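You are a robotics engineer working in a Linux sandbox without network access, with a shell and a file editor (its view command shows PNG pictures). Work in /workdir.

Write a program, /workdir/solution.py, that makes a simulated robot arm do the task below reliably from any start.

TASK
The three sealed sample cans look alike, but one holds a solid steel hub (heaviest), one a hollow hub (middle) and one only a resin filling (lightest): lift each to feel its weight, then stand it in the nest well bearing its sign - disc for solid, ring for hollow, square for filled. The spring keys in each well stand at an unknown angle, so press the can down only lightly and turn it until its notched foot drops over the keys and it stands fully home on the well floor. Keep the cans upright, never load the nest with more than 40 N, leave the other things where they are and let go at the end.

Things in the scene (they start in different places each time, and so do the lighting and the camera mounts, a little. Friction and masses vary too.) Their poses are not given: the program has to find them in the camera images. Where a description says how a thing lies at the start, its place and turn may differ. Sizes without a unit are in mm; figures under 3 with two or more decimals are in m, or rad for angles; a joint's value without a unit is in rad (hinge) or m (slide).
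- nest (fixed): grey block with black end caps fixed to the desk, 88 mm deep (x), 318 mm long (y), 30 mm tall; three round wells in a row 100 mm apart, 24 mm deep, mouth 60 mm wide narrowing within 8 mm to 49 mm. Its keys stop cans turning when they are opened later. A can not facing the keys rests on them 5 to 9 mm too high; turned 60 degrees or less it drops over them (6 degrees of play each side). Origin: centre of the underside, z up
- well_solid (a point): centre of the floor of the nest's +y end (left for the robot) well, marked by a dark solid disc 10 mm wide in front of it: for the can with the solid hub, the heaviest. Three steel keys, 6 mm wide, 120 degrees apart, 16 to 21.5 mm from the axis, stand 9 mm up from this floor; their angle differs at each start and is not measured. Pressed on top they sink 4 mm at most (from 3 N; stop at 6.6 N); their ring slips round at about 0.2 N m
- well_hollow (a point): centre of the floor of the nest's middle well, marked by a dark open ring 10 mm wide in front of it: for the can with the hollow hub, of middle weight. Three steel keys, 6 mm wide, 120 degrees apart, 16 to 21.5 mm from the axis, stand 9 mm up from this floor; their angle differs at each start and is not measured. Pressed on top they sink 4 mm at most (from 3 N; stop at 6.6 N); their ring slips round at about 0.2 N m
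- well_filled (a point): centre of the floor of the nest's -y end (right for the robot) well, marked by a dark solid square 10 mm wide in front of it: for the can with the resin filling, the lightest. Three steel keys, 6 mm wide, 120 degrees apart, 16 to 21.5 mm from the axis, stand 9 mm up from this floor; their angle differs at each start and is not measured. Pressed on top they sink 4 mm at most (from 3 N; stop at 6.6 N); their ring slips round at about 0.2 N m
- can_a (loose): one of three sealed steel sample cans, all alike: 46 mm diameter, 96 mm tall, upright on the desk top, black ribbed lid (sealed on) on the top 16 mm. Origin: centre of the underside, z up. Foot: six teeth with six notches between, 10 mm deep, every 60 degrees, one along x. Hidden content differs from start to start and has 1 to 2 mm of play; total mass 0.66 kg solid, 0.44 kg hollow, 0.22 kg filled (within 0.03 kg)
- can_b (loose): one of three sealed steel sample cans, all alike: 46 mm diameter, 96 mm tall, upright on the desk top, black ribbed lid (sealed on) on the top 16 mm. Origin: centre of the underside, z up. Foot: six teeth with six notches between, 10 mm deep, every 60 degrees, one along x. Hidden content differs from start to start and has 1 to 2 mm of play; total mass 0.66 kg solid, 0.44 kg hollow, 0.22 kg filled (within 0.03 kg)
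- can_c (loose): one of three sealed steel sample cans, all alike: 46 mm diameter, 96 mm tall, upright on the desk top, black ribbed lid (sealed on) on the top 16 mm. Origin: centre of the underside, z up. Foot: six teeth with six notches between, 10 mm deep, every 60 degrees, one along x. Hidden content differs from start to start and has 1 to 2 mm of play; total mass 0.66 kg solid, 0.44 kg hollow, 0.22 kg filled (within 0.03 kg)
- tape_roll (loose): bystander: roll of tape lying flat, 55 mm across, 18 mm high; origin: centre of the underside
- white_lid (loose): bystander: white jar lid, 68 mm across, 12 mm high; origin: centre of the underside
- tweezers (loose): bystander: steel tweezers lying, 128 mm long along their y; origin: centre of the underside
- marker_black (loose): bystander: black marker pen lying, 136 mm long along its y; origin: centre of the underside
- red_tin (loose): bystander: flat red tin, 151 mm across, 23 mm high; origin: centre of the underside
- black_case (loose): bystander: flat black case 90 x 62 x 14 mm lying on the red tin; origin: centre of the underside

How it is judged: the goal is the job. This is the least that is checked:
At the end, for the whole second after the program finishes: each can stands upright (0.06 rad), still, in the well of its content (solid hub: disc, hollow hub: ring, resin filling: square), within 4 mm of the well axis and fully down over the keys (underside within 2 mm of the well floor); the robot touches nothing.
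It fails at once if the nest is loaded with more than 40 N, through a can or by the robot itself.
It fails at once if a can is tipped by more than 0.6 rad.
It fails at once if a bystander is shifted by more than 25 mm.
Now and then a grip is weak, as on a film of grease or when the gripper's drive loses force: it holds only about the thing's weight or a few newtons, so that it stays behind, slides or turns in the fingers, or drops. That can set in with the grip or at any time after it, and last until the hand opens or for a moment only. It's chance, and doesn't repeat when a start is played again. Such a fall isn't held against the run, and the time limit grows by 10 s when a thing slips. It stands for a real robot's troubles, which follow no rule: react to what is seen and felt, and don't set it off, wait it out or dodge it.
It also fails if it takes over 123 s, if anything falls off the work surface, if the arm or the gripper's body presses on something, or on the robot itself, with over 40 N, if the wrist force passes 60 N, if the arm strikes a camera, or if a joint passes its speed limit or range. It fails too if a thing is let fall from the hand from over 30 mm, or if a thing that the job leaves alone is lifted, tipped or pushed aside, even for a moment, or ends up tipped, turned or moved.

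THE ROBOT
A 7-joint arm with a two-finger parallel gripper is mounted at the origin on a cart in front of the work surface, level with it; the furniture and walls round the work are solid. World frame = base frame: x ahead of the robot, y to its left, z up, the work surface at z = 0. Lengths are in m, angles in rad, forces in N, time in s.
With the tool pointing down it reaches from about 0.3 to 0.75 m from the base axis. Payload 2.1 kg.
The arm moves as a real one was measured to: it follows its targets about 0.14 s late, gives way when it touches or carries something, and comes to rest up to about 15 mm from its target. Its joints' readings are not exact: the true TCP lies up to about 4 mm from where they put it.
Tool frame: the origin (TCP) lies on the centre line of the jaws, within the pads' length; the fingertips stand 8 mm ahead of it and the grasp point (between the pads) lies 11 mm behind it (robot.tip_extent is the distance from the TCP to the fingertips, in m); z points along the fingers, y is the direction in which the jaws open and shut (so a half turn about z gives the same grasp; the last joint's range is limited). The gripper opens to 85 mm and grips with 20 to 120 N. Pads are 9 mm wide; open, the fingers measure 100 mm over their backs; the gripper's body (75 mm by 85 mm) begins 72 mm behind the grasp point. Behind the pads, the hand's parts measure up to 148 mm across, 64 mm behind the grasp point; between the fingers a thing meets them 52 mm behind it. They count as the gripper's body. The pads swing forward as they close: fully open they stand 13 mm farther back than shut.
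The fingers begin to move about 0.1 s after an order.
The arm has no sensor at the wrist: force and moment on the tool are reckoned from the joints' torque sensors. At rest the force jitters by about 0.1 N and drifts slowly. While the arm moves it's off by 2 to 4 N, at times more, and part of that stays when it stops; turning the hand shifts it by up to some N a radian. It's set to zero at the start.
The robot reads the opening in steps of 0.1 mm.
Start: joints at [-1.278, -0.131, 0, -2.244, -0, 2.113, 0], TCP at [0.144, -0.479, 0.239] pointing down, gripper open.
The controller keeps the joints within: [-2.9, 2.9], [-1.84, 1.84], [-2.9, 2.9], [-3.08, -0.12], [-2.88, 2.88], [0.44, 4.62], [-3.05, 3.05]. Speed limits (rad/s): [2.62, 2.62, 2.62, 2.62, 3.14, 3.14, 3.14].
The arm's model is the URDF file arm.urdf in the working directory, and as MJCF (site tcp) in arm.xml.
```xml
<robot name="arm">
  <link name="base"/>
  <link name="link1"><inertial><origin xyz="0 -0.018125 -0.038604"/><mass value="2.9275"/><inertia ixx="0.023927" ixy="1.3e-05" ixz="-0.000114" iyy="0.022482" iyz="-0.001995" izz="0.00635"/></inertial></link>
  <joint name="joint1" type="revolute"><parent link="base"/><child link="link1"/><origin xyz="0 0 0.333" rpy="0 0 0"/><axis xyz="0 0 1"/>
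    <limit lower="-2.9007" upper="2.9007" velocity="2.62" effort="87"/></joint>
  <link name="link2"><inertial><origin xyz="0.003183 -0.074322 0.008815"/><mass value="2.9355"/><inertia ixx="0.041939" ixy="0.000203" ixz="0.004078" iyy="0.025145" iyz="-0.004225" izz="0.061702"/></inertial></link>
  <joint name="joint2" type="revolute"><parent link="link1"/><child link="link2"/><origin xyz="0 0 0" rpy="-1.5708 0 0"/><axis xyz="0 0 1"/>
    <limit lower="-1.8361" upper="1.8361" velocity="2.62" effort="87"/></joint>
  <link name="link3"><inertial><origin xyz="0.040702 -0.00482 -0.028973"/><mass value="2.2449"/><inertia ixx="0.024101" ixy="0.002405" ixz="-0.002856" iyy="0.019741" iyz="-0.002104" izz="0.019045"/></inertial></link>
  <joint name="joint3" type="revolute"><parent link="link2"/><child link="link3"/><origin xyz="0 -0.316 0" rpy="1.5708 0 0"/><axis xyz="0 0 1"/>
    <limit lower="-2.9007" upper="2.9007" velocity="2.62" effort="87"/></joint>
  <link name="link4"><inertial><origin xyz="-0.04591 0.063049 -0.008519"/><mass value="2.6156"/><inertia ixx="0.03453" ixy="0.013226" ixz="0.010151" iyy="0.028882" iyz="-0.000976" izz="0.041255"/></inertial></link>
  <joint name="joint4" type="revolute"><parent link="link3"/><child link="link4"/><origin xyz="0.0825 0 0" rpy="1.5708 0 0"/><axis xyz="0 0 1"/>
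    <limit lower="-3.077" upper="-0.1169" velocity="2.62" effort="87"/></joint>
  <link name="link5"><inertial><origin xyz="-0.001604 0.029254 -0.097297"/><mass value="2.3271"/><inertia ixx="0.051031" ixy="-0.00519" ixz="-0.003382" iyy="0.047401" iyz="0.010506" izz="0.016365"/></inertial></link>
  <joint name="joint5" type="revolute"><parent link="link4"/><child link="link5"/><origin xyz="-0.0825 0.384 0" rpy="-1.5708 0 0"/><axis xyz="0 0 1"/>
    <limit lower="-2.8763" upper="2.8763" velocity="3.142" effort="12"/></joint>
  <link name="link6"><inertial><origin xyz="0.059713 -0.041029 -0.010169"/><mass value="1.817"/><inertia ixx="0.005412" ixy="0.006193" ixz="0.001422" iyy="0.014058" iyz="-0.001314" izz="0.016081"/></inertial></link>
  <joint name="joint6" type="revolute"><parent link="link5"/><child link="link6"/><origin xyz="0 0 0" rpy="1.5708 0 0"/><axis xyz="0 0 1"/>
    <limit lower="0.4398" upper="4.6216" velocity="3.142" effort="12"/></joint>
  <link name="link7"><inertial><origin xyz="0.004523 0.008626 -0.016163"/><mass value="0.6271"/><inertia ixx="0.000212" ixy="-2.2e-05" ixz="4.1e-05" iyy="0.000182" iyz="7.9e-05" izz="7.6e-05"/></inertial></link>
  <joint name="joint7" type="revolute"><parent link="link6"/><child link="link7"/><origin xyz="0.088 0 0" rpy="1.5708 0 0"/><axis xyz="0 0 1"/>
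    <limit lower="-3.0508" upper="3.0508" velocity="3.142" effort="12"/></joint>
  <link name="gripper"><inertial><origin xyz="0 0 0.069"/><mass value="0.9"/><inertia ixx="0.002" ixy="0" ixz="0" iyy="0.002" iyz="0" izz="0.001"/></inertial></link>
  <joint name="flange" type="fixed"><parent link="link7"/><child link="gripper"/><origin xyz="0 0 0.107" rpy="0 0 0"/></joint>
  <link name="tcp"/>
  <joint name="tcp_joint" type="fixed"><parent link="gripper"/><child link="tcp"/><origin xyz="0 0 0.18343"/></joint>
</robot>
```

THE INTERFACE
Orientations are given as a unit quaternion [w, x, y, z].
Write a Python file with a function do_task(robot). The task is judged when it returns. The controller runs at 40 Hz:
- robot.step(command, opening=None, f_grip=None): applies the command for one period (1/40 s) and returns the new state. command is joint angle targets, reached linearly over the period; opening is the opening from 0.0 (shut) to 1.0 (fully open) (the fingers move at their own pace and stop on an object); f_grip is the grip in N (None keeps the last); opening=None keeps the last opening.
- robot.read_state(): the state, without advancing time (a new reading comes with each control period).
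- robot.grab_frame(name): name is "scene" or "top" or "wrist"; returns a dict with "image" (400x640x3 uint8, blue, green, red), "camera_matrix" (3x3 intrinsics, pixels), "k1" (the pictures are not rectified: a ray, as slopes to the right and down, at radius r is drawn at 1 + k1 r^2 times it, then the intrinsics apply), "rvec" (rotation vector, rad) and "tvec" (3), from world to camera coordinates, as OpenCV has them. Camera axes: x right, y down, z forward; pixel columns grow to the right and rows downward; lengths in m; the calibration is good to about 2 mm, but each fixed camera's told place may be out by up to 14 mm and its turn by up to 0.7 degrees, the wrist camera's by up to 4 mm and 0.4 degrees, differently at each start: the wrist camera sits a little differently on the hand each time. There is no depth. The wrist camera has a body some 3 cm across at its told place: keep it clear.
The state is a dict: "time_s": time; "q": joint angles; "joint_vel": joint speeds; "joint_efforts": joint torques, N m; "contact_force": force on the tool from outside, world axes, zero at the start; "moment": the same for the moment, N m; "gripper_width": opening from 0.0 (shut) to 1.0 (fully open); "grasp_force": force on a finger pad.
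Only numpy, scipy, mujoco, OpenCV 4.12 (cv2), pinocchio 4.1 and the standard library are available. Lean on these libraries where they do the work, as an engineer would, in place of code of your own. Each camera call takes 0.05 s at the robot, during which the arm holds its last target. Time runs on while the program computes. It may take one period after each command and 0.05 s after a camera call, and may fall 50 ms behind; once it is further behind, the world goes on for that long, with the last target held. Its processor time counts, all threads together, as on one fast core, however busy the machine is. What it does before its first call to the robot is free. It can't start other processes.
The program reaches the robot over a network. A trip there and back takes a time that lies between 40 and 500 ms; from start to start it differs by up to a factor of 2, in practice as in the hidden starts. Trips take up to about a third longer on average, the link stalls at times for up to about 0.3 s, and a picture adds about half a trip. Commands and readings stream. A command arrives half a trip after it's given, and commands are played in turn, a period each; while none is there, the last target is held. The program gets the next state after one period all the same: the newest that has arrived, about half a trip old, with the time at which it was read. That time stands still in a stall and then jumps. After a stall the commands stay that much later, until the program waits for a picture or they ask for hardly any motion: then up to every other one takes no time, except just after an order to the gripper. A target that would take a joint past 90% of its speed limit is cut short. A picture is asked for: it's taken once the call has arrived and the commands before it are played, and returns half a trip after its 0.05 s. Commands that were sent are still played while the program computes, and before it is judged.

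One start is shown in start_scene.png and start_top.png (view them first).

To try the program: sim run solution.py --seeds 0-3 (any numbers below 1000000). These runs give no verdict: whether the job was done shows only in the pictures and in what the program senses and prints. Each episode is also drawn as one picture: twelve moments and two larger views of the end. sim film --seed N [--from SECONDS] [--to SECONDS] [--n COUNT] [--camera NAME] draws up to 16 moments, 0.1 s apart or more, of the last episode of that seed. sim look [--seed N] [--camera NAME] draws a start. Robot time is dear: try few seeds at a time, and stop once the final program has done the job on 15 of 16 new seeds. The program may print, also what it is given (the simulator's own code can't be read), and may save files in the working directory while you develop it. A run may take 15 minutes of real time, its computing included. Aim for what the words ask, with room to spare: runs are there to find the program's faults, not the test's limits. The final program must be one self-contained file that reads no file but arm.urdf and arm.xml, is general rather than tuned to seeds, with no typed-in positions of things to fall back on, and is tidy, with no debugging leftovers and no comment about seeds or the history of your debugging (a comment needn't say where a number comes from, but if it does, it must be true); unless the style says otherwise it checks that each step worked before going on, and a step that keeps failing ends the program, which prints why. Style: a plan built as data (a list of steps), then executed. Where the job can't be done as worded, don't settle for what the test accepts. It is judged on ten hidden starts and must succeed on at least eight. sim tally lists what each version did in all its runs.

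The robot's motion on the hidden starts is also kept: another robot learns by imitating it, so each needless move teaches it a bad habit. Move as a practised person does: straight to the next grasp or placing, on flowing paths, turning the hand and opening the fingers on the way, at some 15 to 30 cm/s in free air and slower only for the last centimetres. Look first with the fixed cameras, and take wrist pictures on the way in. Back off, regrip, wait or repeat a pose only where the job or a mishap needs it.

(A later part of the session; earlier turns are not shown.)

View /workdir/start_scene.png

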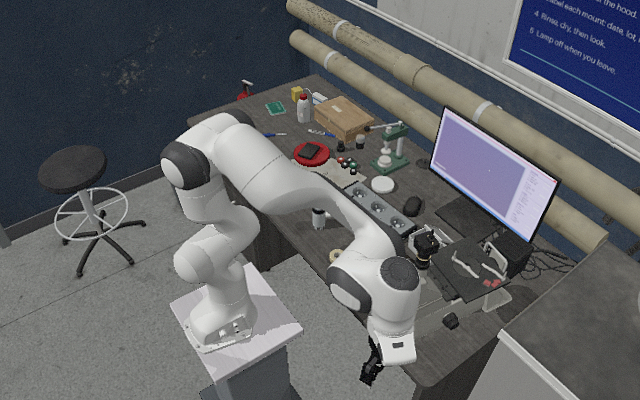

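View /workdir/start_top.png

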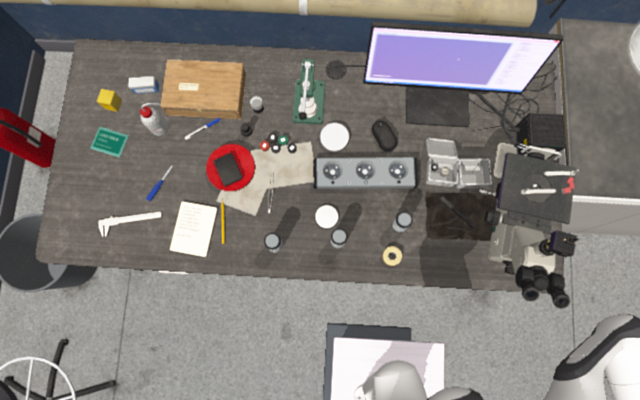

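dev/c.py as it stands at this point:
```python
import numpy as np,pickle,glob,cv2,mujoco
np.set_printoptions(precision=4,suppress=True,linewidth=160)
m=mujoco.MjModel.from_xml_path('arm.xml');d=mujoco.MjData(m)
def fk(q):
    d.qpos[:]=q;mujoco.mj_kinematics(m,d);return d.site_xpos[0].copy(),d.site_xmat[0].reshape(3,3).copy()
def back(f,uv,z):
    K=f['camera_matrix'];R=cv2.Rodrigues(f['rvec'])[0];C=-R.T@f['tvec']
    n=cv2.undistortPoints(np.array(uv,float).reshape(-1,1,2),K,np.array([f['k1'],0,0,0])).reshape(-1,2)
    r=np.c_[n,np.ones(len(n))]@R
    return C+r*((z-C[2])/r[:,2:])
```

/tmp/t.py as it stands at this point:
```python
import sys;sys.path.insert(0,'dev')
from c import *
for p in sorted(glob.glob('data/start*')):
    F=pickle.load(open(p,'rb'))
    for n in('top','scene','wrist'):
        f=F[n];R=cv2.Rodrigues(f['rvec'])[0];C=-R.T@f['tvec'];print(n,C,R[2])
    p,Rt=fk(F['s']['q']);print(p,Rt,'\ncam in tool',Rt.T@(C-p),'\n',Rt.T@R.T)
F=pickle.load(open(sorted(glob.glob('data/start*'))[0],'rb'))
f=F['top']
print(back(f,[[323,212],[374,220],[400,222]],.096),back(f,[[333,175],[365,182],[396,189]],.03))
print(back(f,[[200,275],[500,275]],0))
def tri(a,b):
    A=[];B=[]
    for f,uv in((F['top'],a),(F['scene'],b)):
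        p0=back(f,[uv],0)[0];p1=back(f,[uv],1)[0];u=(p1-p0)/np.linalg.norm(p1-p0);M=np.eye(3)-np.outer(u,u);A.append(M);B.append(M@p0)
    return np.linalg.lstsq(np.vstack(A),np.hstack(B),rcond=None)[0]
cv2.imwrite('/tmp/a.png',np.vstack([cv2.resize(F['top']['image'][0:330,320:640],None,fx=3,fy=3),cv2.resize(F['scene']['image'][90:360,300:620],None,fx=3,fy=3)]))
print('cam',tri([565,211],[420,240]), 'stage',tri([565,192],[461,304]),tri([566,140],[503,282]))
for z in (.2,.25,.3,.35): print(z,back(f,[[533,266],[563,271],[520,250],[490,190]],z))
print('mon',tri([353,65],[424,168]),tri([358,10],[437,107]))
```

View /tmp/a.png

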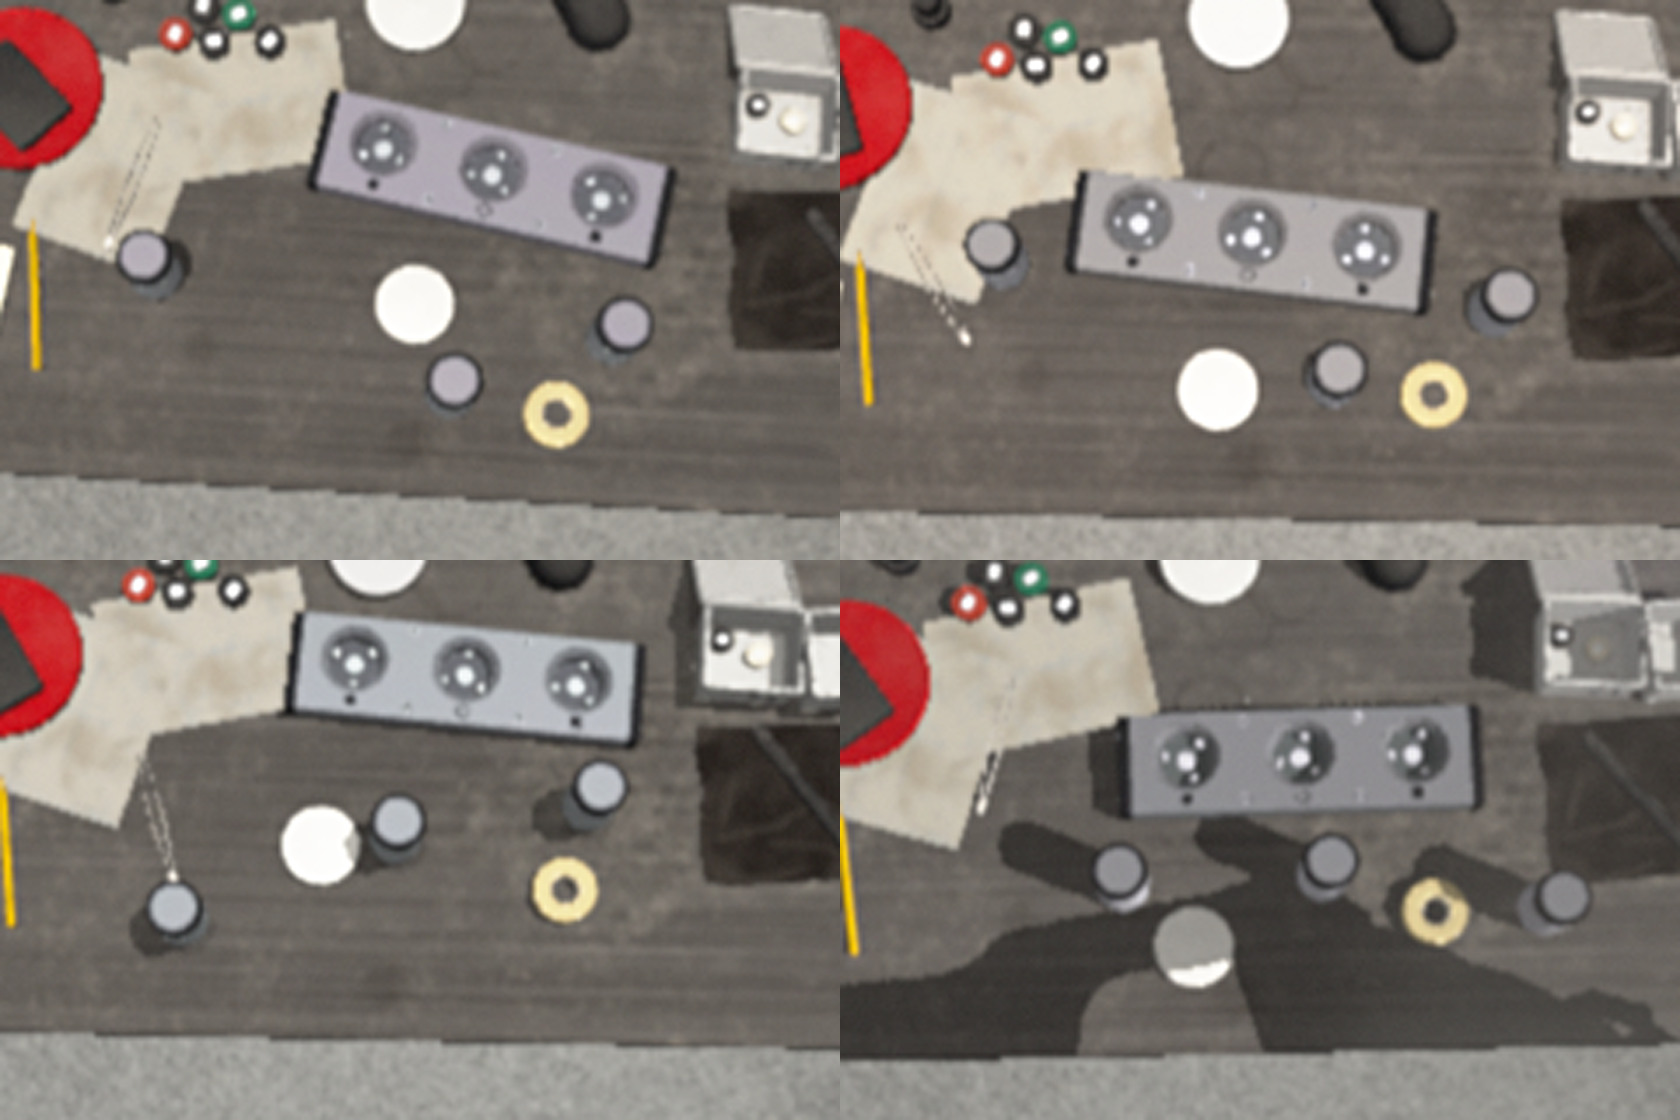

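```bash
cd /workdir; cat > dev/base.py <<'E'
import mujoco,pickle,time
from scipy.spatial.transform import Rotation as Rot
DT=1/40
m=mujoco.MjModel.from_xml_path('arm.xml');d=mujoco.MjData(m)
def fk(q):
    d.qpos[:]=q;mujoco.mj_kinematics(m,d);return d.site_xpos[0].copy(),d.site_xmat[0].reshape(3,3).copy()
def down(y): return np.array([[np.cos(y),np.sin(y),0],[np.sin(y),-np.cos(y),0],[0,0,-1]])
def ik(p,y,q):
    q=q.copy();J=np.zeros((6,7));fr=[0,1,3,4,5,6];q[2]=0
    for i in range(20):
        a,R=fk(q);mujoco.mj_comPos(m,d);mujoco.mj_jacSite(m,d,J[:3],J[3:],0)
        e=np.r_[p-a,Rot.from_matrix(down(y)@R.T).as_rotvec()]
        if abs(e).max()<1e-6:break
        q[fr]+=np.linalg.solve(J[:,fr],e)
    return q
class A:
    def __init__(s,r):
        s.r=r;s.s=r.read_state();s.q=s.s['q'].copy();p,R=fk(s.q);s.x=np.r_[p,np.arctan2(R[1,0],R[0,0])];s.log=[];s.fr=[];s.tag='';s.b=np.zeros(7);s.op=None;s.fg=None
    def step(s,x):
        s.x=np.array(x,float);s.q=ik(s.x[:3],s.x[3],s.q);s.s=s.r.step(s.q+s.b,s.op,s.fg);s.log.append(dict(s.s,x=s.x,qd=s.q.copy(),b=s.b.copy(),tag=s.tag))
    def move(s,x,T,via=None):
        a=s.x.copy();x=np.array(x,float);n=int(T/DT)
        for i in range(1,n+1):
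            u=i/n;u=u**3*(10-15*u+6*u*u)
            s.step(a+(x-a)*u if via is None else (1-u)**2*a+2*u*(1-u)*np.array(via)+u*u*x)
    def hold(s,T):
        for i in range(int(T/DT)):s.step(s.x)
    def pic(s,n='wrist'):
        f=s.r.grab_frame(n);f['s']=s.r.read_state();f['name']=n;f['tag']=s.tag;f['i']=len(s.log);s.fr.append(f);return f
    def save(s,n):pickle.dump((s.log,s.fr),open(f'data/{n}.pkl','wb'))
E
cat > dev/e1_body.py <<'E'
def do_task(r):
    a=A(r);v=View(a.pic('top'));n,c=find(v);c=sorted([x[1] for x in c if x[1][1]>-.15 and x[1][0]<.6][:3],key=lambda p:p[1]);print(n,c)
    a.pic()
    a.tag='go';a.move([c[0][0],c[0][1]+.03,.27,0],4,via=[.08,-.15,.52,-.6]);a.pic();a.hold(1);a.pic();a.pic('scene')
    for k in range(3):
        a.tag='hov';a.move([*c[k],.17,0],1.6);a.hold(1);a.pic()
        a.tag='dn';a.move([*c[k],.125,0],.8);a.hold(1);a.pic()
        a.tag='up';a.move([*c[k],.17,0],.8);a.hold(1)
    for y in(1.2,-1.2):
        a.tag='yaw';a.move([*c[2],.17,y],2);a.hold(.7);a.pic()
    a.tag='nest';a.move([*n[1],.17,0],2);a.hold(1);a.pic()
    a.op=0.54;a.hold(1);a.pic()
    a.save('e1_%d'%int(n[1][1]*1e3))
E
(sed '/^if __name__/,$d' dev/top.py; cat dev/base.py dev/e1_body.py) > dev/e1.py; sim run dev/e1.py --seeds 0; ls data
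```

```text
seed 0: ran (39.19 s, 0.21 s of it while the program computed)
  peaks (forces smoothed over 0.04 s; joint_speed as a share of its limit): {'wrist_N': 0.73, 'joint_speed': 0.7}
  printed:
    (np.float32(0.8217196), array([0.596, 0.103]), np.float64(-0.20943951023931956)) [array([0.464, 0.01 ]), array([0.468, 0.084]), array([0.49, 0.23])]
seed 0 drawn, picture: /workdir/pics/film_4_0.png
1 run
e1_103.pkl
start_1799222860678820152.pkl
start_1799222860841201258.pkl
start_1799222861116280345.pkl
```

```bash
cd /workdir; python -c "import matplotlib; print(matplotlib.__version__)"; cat > dev/plot.py <<'E'
import cv2,numpy as np
COL=[(0,0,220),(0,160,0),(220,0,0),(0,160,200),(160,0,160),(160,160,0),(0,0,0)]
def plot(t,panels,fn='/tmp/p.png',tags=None,W=1700,H=210):
    out=[]
    for name,Y in panels:
        Y=np.asarray(Y,float).reshape(len(t),-1);im=np.full((H,W,3),255,np.uint8);lo,hi=Y.min(),Y.max()+1e-9
        X=60+(t-t[0])/(t[-1]-t[0])*(W-70);f=lambda y:H-15-(y-lo)/(hi-lo)*(H-25)
        st=10**np.floor(np.log10((hi-lo)/3));st*=[1,2,5][np.searchsorted([2.6,5.5],(hi-lo)/3/st)]
        for g in np.arange(np.ceil(lo/st)*st,hi,st):
            cv2.line(im,(60,int(f(g))),(W,int(f(g))),(225,)*3);cv2.putText(im,'%.4g'%round(g,6),(0,int(f(g))+4),0,.4,(0,0,0))
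        for g in np.arange(np.ceil(t[0]),t[-1],1 if t[-1]-t[0]<45 else 2):
            x=int(np.interp(g,t,X));cv2.putText(im,'%d'%g,(x-4,H-2),0,.35,(0,0,0))
        if tags is not None:
            for i in range(1,len(t)):
                if tags[i]!=tags[i-1]:cv2.line(im,(int(X[i]),0),(int(X[i]),H),(190,)*3);cv2.putText(im,tags[i][:7],(int(X[i])+1,22),0,.35,(90,90,90))
        for k in range(Y.shape[1]):cv2.polylines(im,[(np.c_[X,f(Y[:,k])]*16).astype(np.int32)],False,COL[k%7],1,cv2.LINE_AA,4)
        cv2.putText(im,name,(65,11),0,.45,(0,0,0));out.append(im)
    cv2.imwrite(fn,np.vstack(out))
E
cat > /tmp/t.py <<'E'
import sys;sys.path.insert(0,'dev')
from c import *;from plot import plot
from scipy.spatial.transform import Rotation as Rot
L,F=pickle.load(open(sys.argv[1],'rb'))
G=lambda k:np.array([l[k] for l in L])
t=G('time_s');P=np.array([fk(q)[0] for q in G('q')])
tilt=np.array([fk(q)[1][:2,2] for q in G('q')])
plot(t,[('x',G('x')[:,:3]),('err mm',np.clip((P-G('x')[:,:3])*1e3,-20,20)),('qerr mrad',np.clip((G('q')-G('qd'))*1e3,-25,25)),('tilt',tilt),('F',G('contact_force')),('M',G('moment'))],tags=G('tag'))
I=[f['image'] for f in F[1:]];I+=[I[0]*0]*(-len(I)%3)
cv2.imwrite('/tmp/a.png',np.vstack([np.hstack(I[i:i+3]) for i in range(0,len(I),3)]))
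E
python /tmp/t.py data/e1_103.pkl
```

View /tmp/a.png

View /tmp/p.png

```text
Traceback (most recent call last):
  File "<string>", line 1, in <module>
    import matplotlib; print(matplotlib.__version__)
    ^^^^^^^^^^^^^^^^^
ModuleNotFoundError: No module named 'matplotlib'
```

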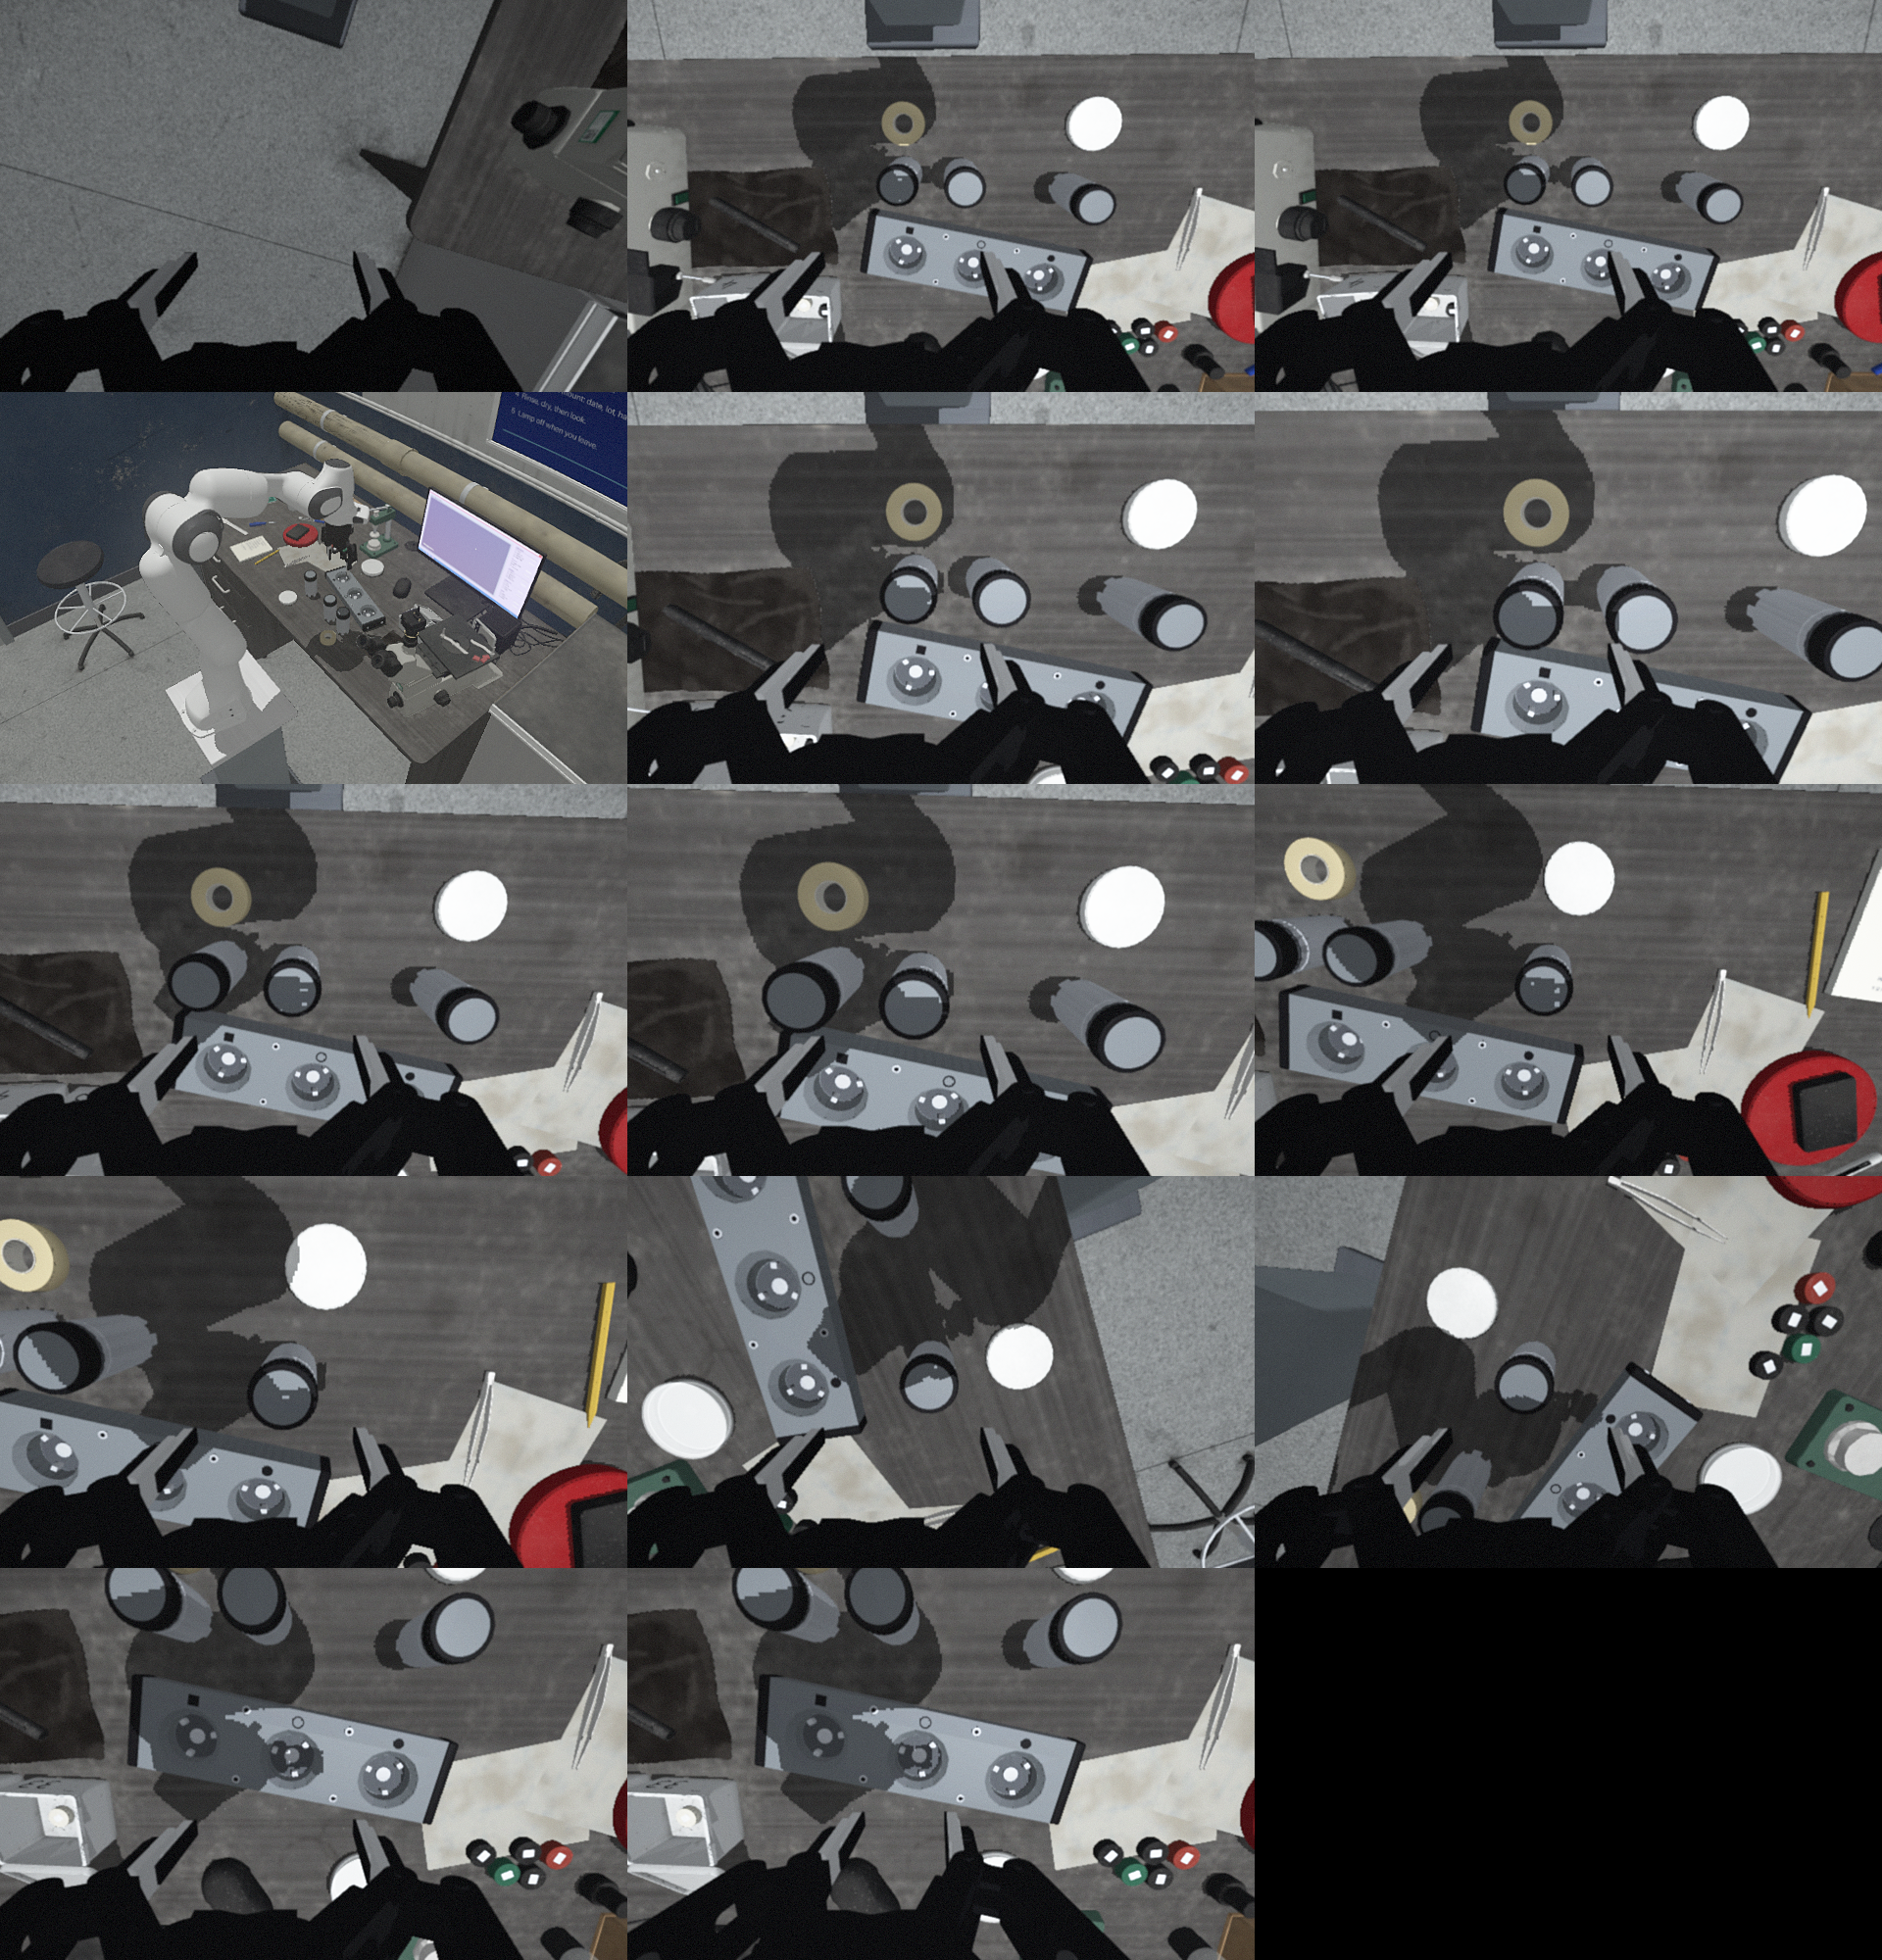

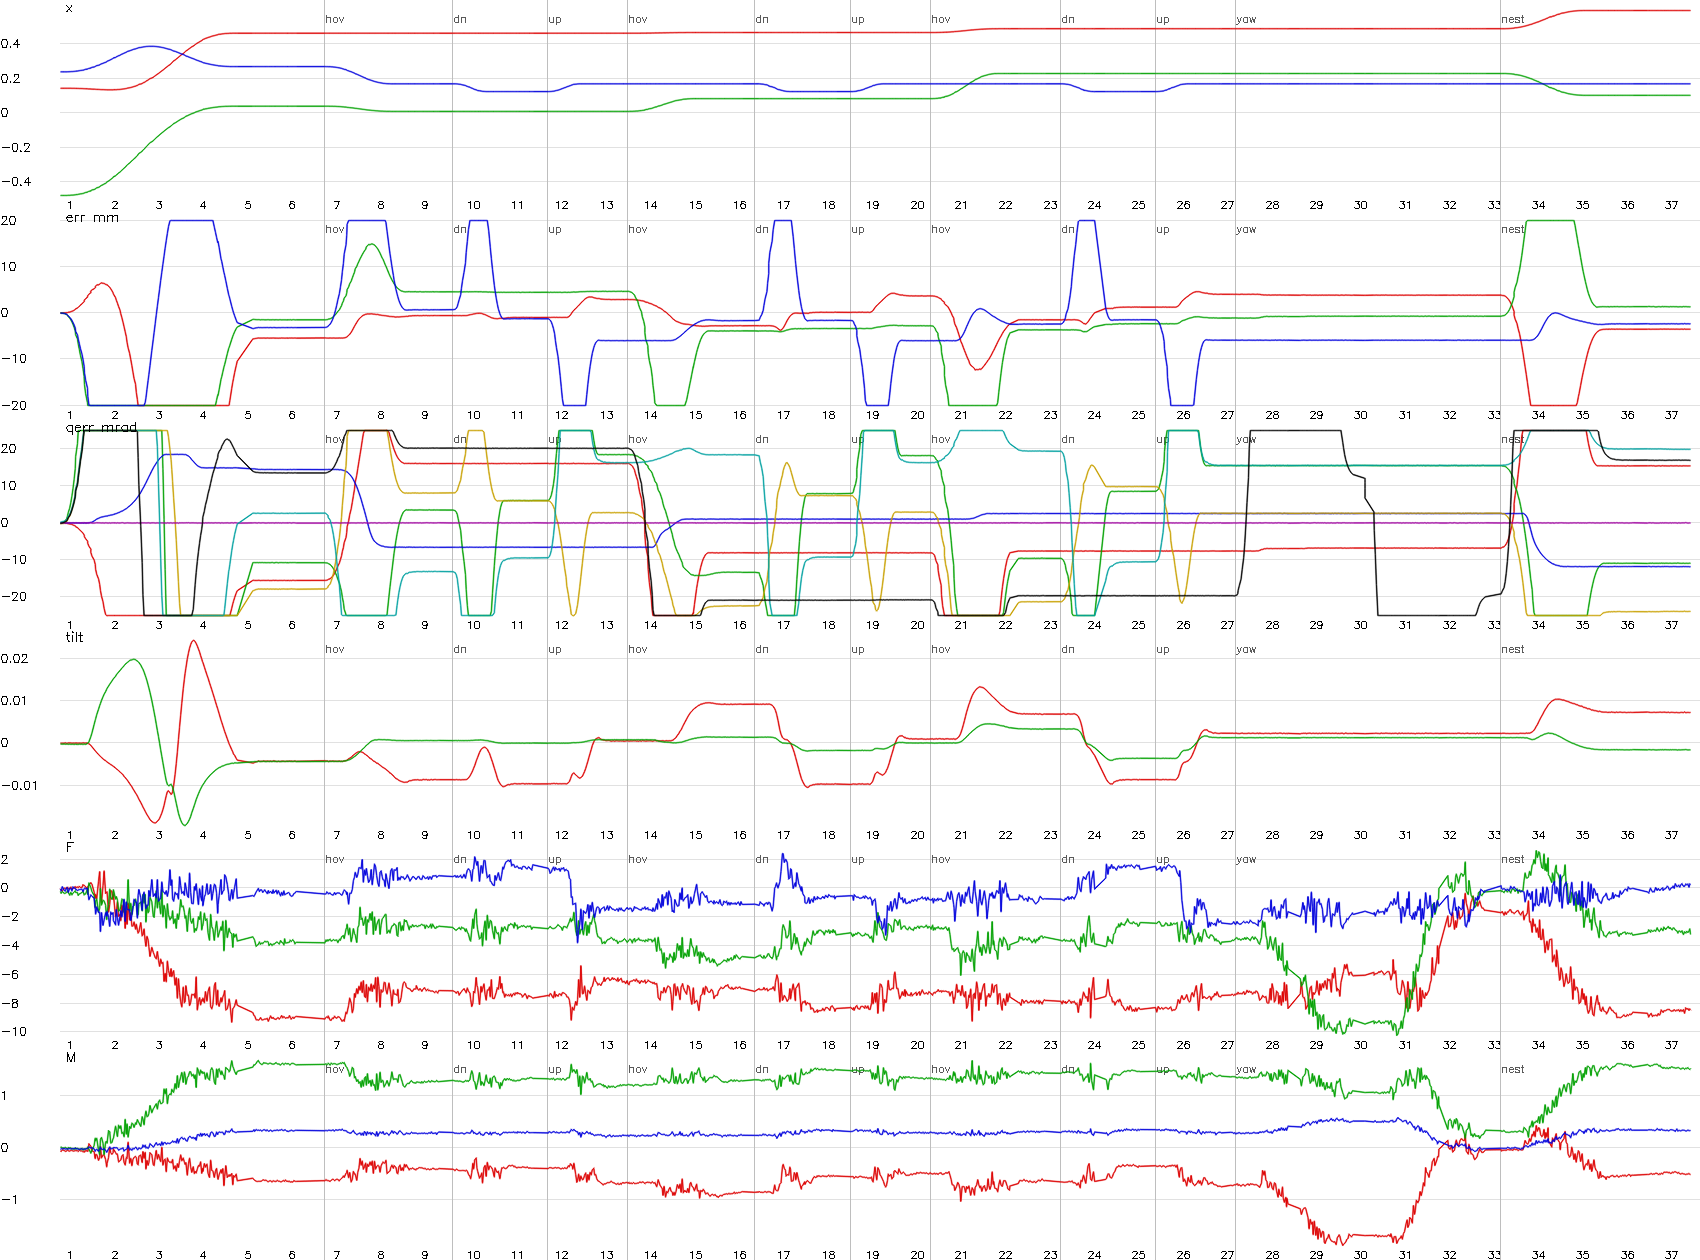

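```bash
cd /workdir; cat > /tmp/t2.py <<'E'
import sys;sys.path.insert(0,'dev')
from c import *;from plot import plot
L,F=pickle.load(open(sys.argv[1],'rb'))
G=lambda k:np.array([l[k] for l in L])
t=G('time_s');R=[];W=[]
for l in L:
    d.qpos[:]=l['q'];d.qvel[:]=0;mujoco.mj_forward(m,d);J=np.zeros((6,7));mujoco.mj_jacSite(m,d,J[:3],J[3:],0)
    r=l['joint_efforts']-d.qfrc_bias;R.append(r);W.append(-np.linalg.pinv(J.T)@r)
R=np.array(R);W=np.array(W)
plot(t,[('res 1,3',R[:,[0,2]]),('res 2,4',R[:,[1,3]]),('res 5,6,7',R[:,4:]),('Wf',W[:,:3]),('Fz both',np.c_[W[:,2],G('contact_force')[:,2]]),('v',np.clip(G('joint_vel')[:,[1,3,5]],-.3,.3))],tags=G('tag'))
E
python /tmp/t2.py data/e1_103.pkl
```

View /tmp/p.png

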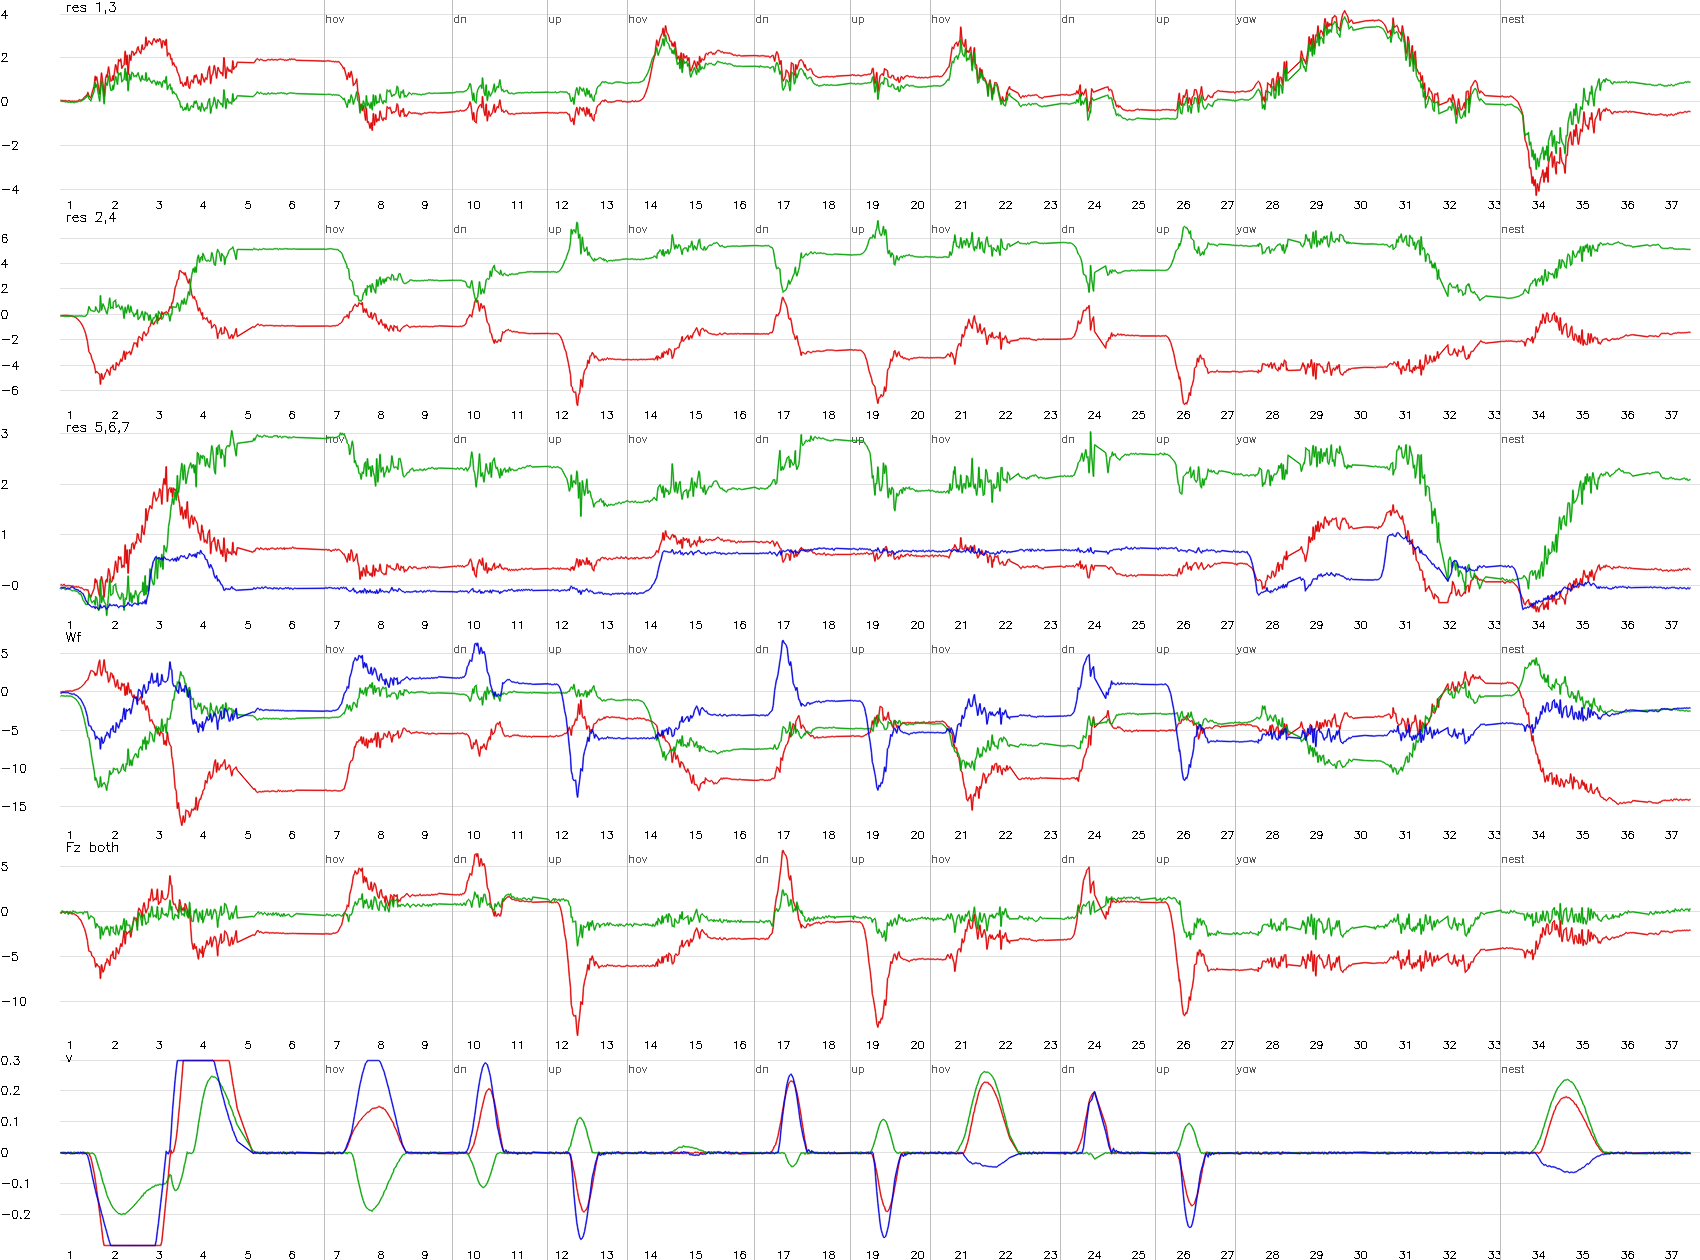

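```bash
cd /workdir; cat > /tmp/t3.py <<'E'
import sys;sys.path.insert(0,'dev')
from c import *;from plot import plot
L,F=pickle.load(open(sys.argv[1],'rb'))
G=lambda k:np.array([l[k] for l in L])
t=G('time_s');R=[];Js=[]
for l in L:
    d.qpos[:]=l['q'];d.qvel[:]=0;mujoco.mj_forward(m,d);J=np.zeros((6,7));mujoco.mj_jacSite(m,d,J[:3],J[3:],0)
    r=l['joint_efforts']-d.qfrc_bias+J.T@np.r_[l['contact_force'],l['moment']];R.append(r);Js.append(J)
R=np.array(R);E=G('qd')+G('b')-G('q');Js=np.array(Js)
qd=G('qd');rest=[i for i in range(25,len(L)) if abs(qd[i]-qd[i-22]).max()<1e-6]
A=[];b=[]
for i in rest:
    J=Js[i];e=E[i];x=J@e
    A.append(np.c_[np.diag(e),J[:3].T@x[:3],J[3:].T@x[3:],np.eye(7)]);b.append(R[i])
A=np.vstack(A);b=np.hstack(b);k=np.linalg.lstsq(A,b,rcond=None)[0];print(k,(A@k-b).reshape(-1,7).std(0),b.reshape(-1,7).std(0))
plot(t,[('res 1,3',R[:,[0,2]]),('res 2,4',R[:,[1,3]]),('res 5,6,7',R[:,4:]),('v',np.clip(G('joint_vel')[:,[1,3,5]],-.3,.3))],tags=G('tag'))
E
python /tmp/t3.py data/e1_103.pkl
```

View /tmp/p.png

```text
[ 50.6366  61.9371  34.4628  20.1648 888.4144  28.2209  18.9407 237.9112   2.0374  -0.0109   1.3397   0.0365  -1.36    -0.1997  -1.5169  -0.0261] [0.0714 0.2386 0.0977 0.3264 0.2458 0.3155 0.0348] [0.9583 0.8438 0.307  0.593  0.3123 0.4136 0.389 ]
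```

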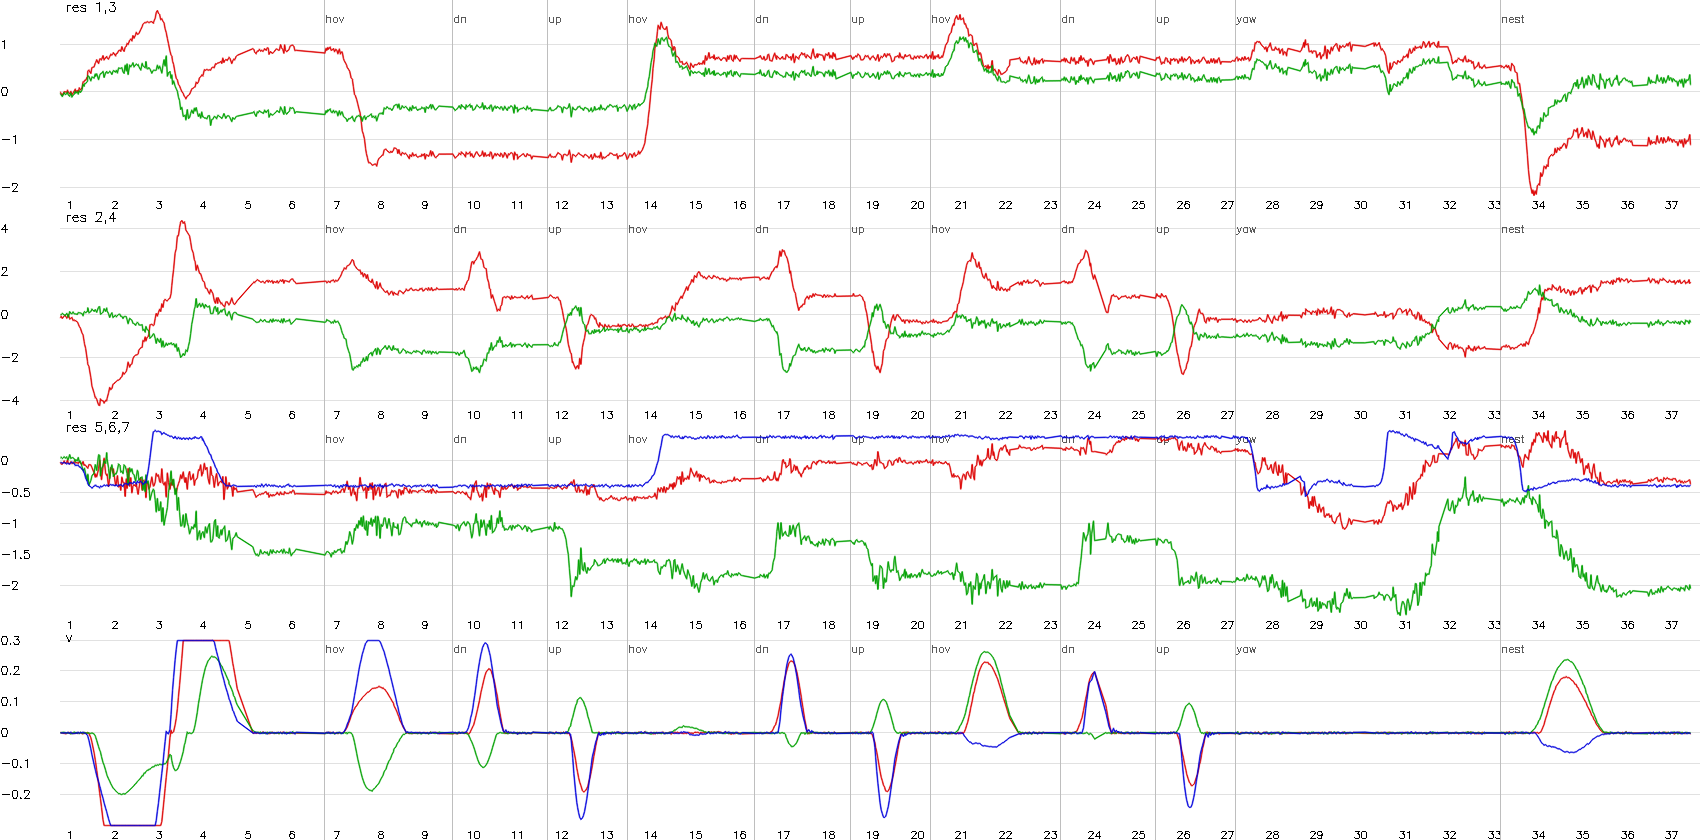

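```bash
cd /workdir; cat > /tmp/t3.py <<'E'
import sys;sys.path.insert(0,'dev')
from c import *;from plot import plot
L,F=pickle.load(open(sys.argv[1],'rb'))
G=lambda k:np.array([l[k] for l in L])
t=G('time_s');E=G('qd')+G('b')-G('q')
qd=G('qd');rest=[i for i in range(25,len(L)) if abs(qd[i]-qd[i-22]).max()<1e-6]
for off in (0,-.1,-.15,-.2,-.25,-.18343):
  R=[];Js=[]
  for l in L:
    d.qpos[:]=l['q'];d.qvel[:]=0;mujoco.mj_forward(m,d);J=np.zeros((6,7));p=d.site_xpos[0]+off*d.site_xmat[0].reshape(3,3)[:,2]
    mujoco.mj_jac(m,d,J[:3],J[3:],p,7)
    r=l['joint_efforts']-d.qfrc_bias+J.T@np.r_[l['contact_force'],l['moment']];R.append(r)
    J=np.zeros((6,7));mujoco.mj_jac(m,d,J[:3],J[3:],d.xpos[8],7);Js.append(J)
  R=np.array(R);Js=np.array(Js)
  A=[];b=[]
  for i in rest:
    J=Js[i];e=E[i];x=J@e
    A.append(np.c_[np.diag(e),J[:3].T@x[:3],J[3:].T@x[3:],np.eye(7)]);b.append(R[i])
  A=np.vstack(A);b=np.hstack(b);k=np.linalg.lstsq(A,b,rcond=None)[0];print(off,k,(A@k-b).reshape(-1,7).std(0))
plot(t,[('res 1,3',R[:,[0,2]]),('res 2,4',R[:,[1,3]]),('res 5,6,7',R[:,4:]),('v',np.clip(G('joint_vel')[:,[1,3,5]],-.3,.3))],tags=G('tag'))
E
python /tmp/t3.py data/e1_103.pkl
```

View /tmp/p.png

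```text
0 [ 40.4592  39.2783  48.3402  17.048  793.1969  25.5389   8.3422 415.4829  17.2697  -0.0109   1.518    0.0266  -1.5552  -0.2104  -1.5613  -0.0253] [0.0517 0.2287 0.0645 0.2387 0.2002 0.2559 0.0195]
-0.1 [ 40.0856  34.492   51.6973  20.6164 382.6738  25.6097   9.0557 412.195   16.2441  -0.0108   0.6963   0.0102  -0.7657  -0.0866  -0.7502  -0.0254] [0.0494 0.1164 0.0603 0.1203 0.0923 0.1232 0.0182]
-0.15 [ 39.8988  32.0988  53.3758  22.4006 177.4122  25.6451   9.4125 410.551   15.7314  -0.0108   0.2855   0.002   -0.3709  -0.0247  -0.3447  -0.0254] [0.0489 0.069  0.0624 0.0693 0.0397 0.0584 0.0176]
-0.2 [ 39.712   29.7057  55.0543  24.1848 -27.8494  25.6805   9.7693 408.9071  15.2186  -0.0108  -0.1253  -0.0062   0.0239   0.0372   0.0609  -0.0254] [0.0489 0.0549 0.0672 0.0533 0.0226 0.0236 0.0172]
-0.25 [  39.5252   27.3125   56.7328   25.969  -233.111    25.7158   10.1261  407.2631   14.7058   -0.0107   -0.5361   -0.0144    0.4187    0.0991    0.4665
   -0.0254] [0.0493 0.0912 0.0741 0.0926 0.073  0.0814 0.0168]
-0.18343 [ 39.7739  30.4988  54.498   23.5935  40.1743  25.6687   9.6511 409.4519  15.3885  -0.0108   0.0109  -0.0035  -0.1069   0.0167  -0.0735  -0.0254] [0.0488 0.053  0.0654 0.0514 0.0145 0.0227 0.0173]
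```

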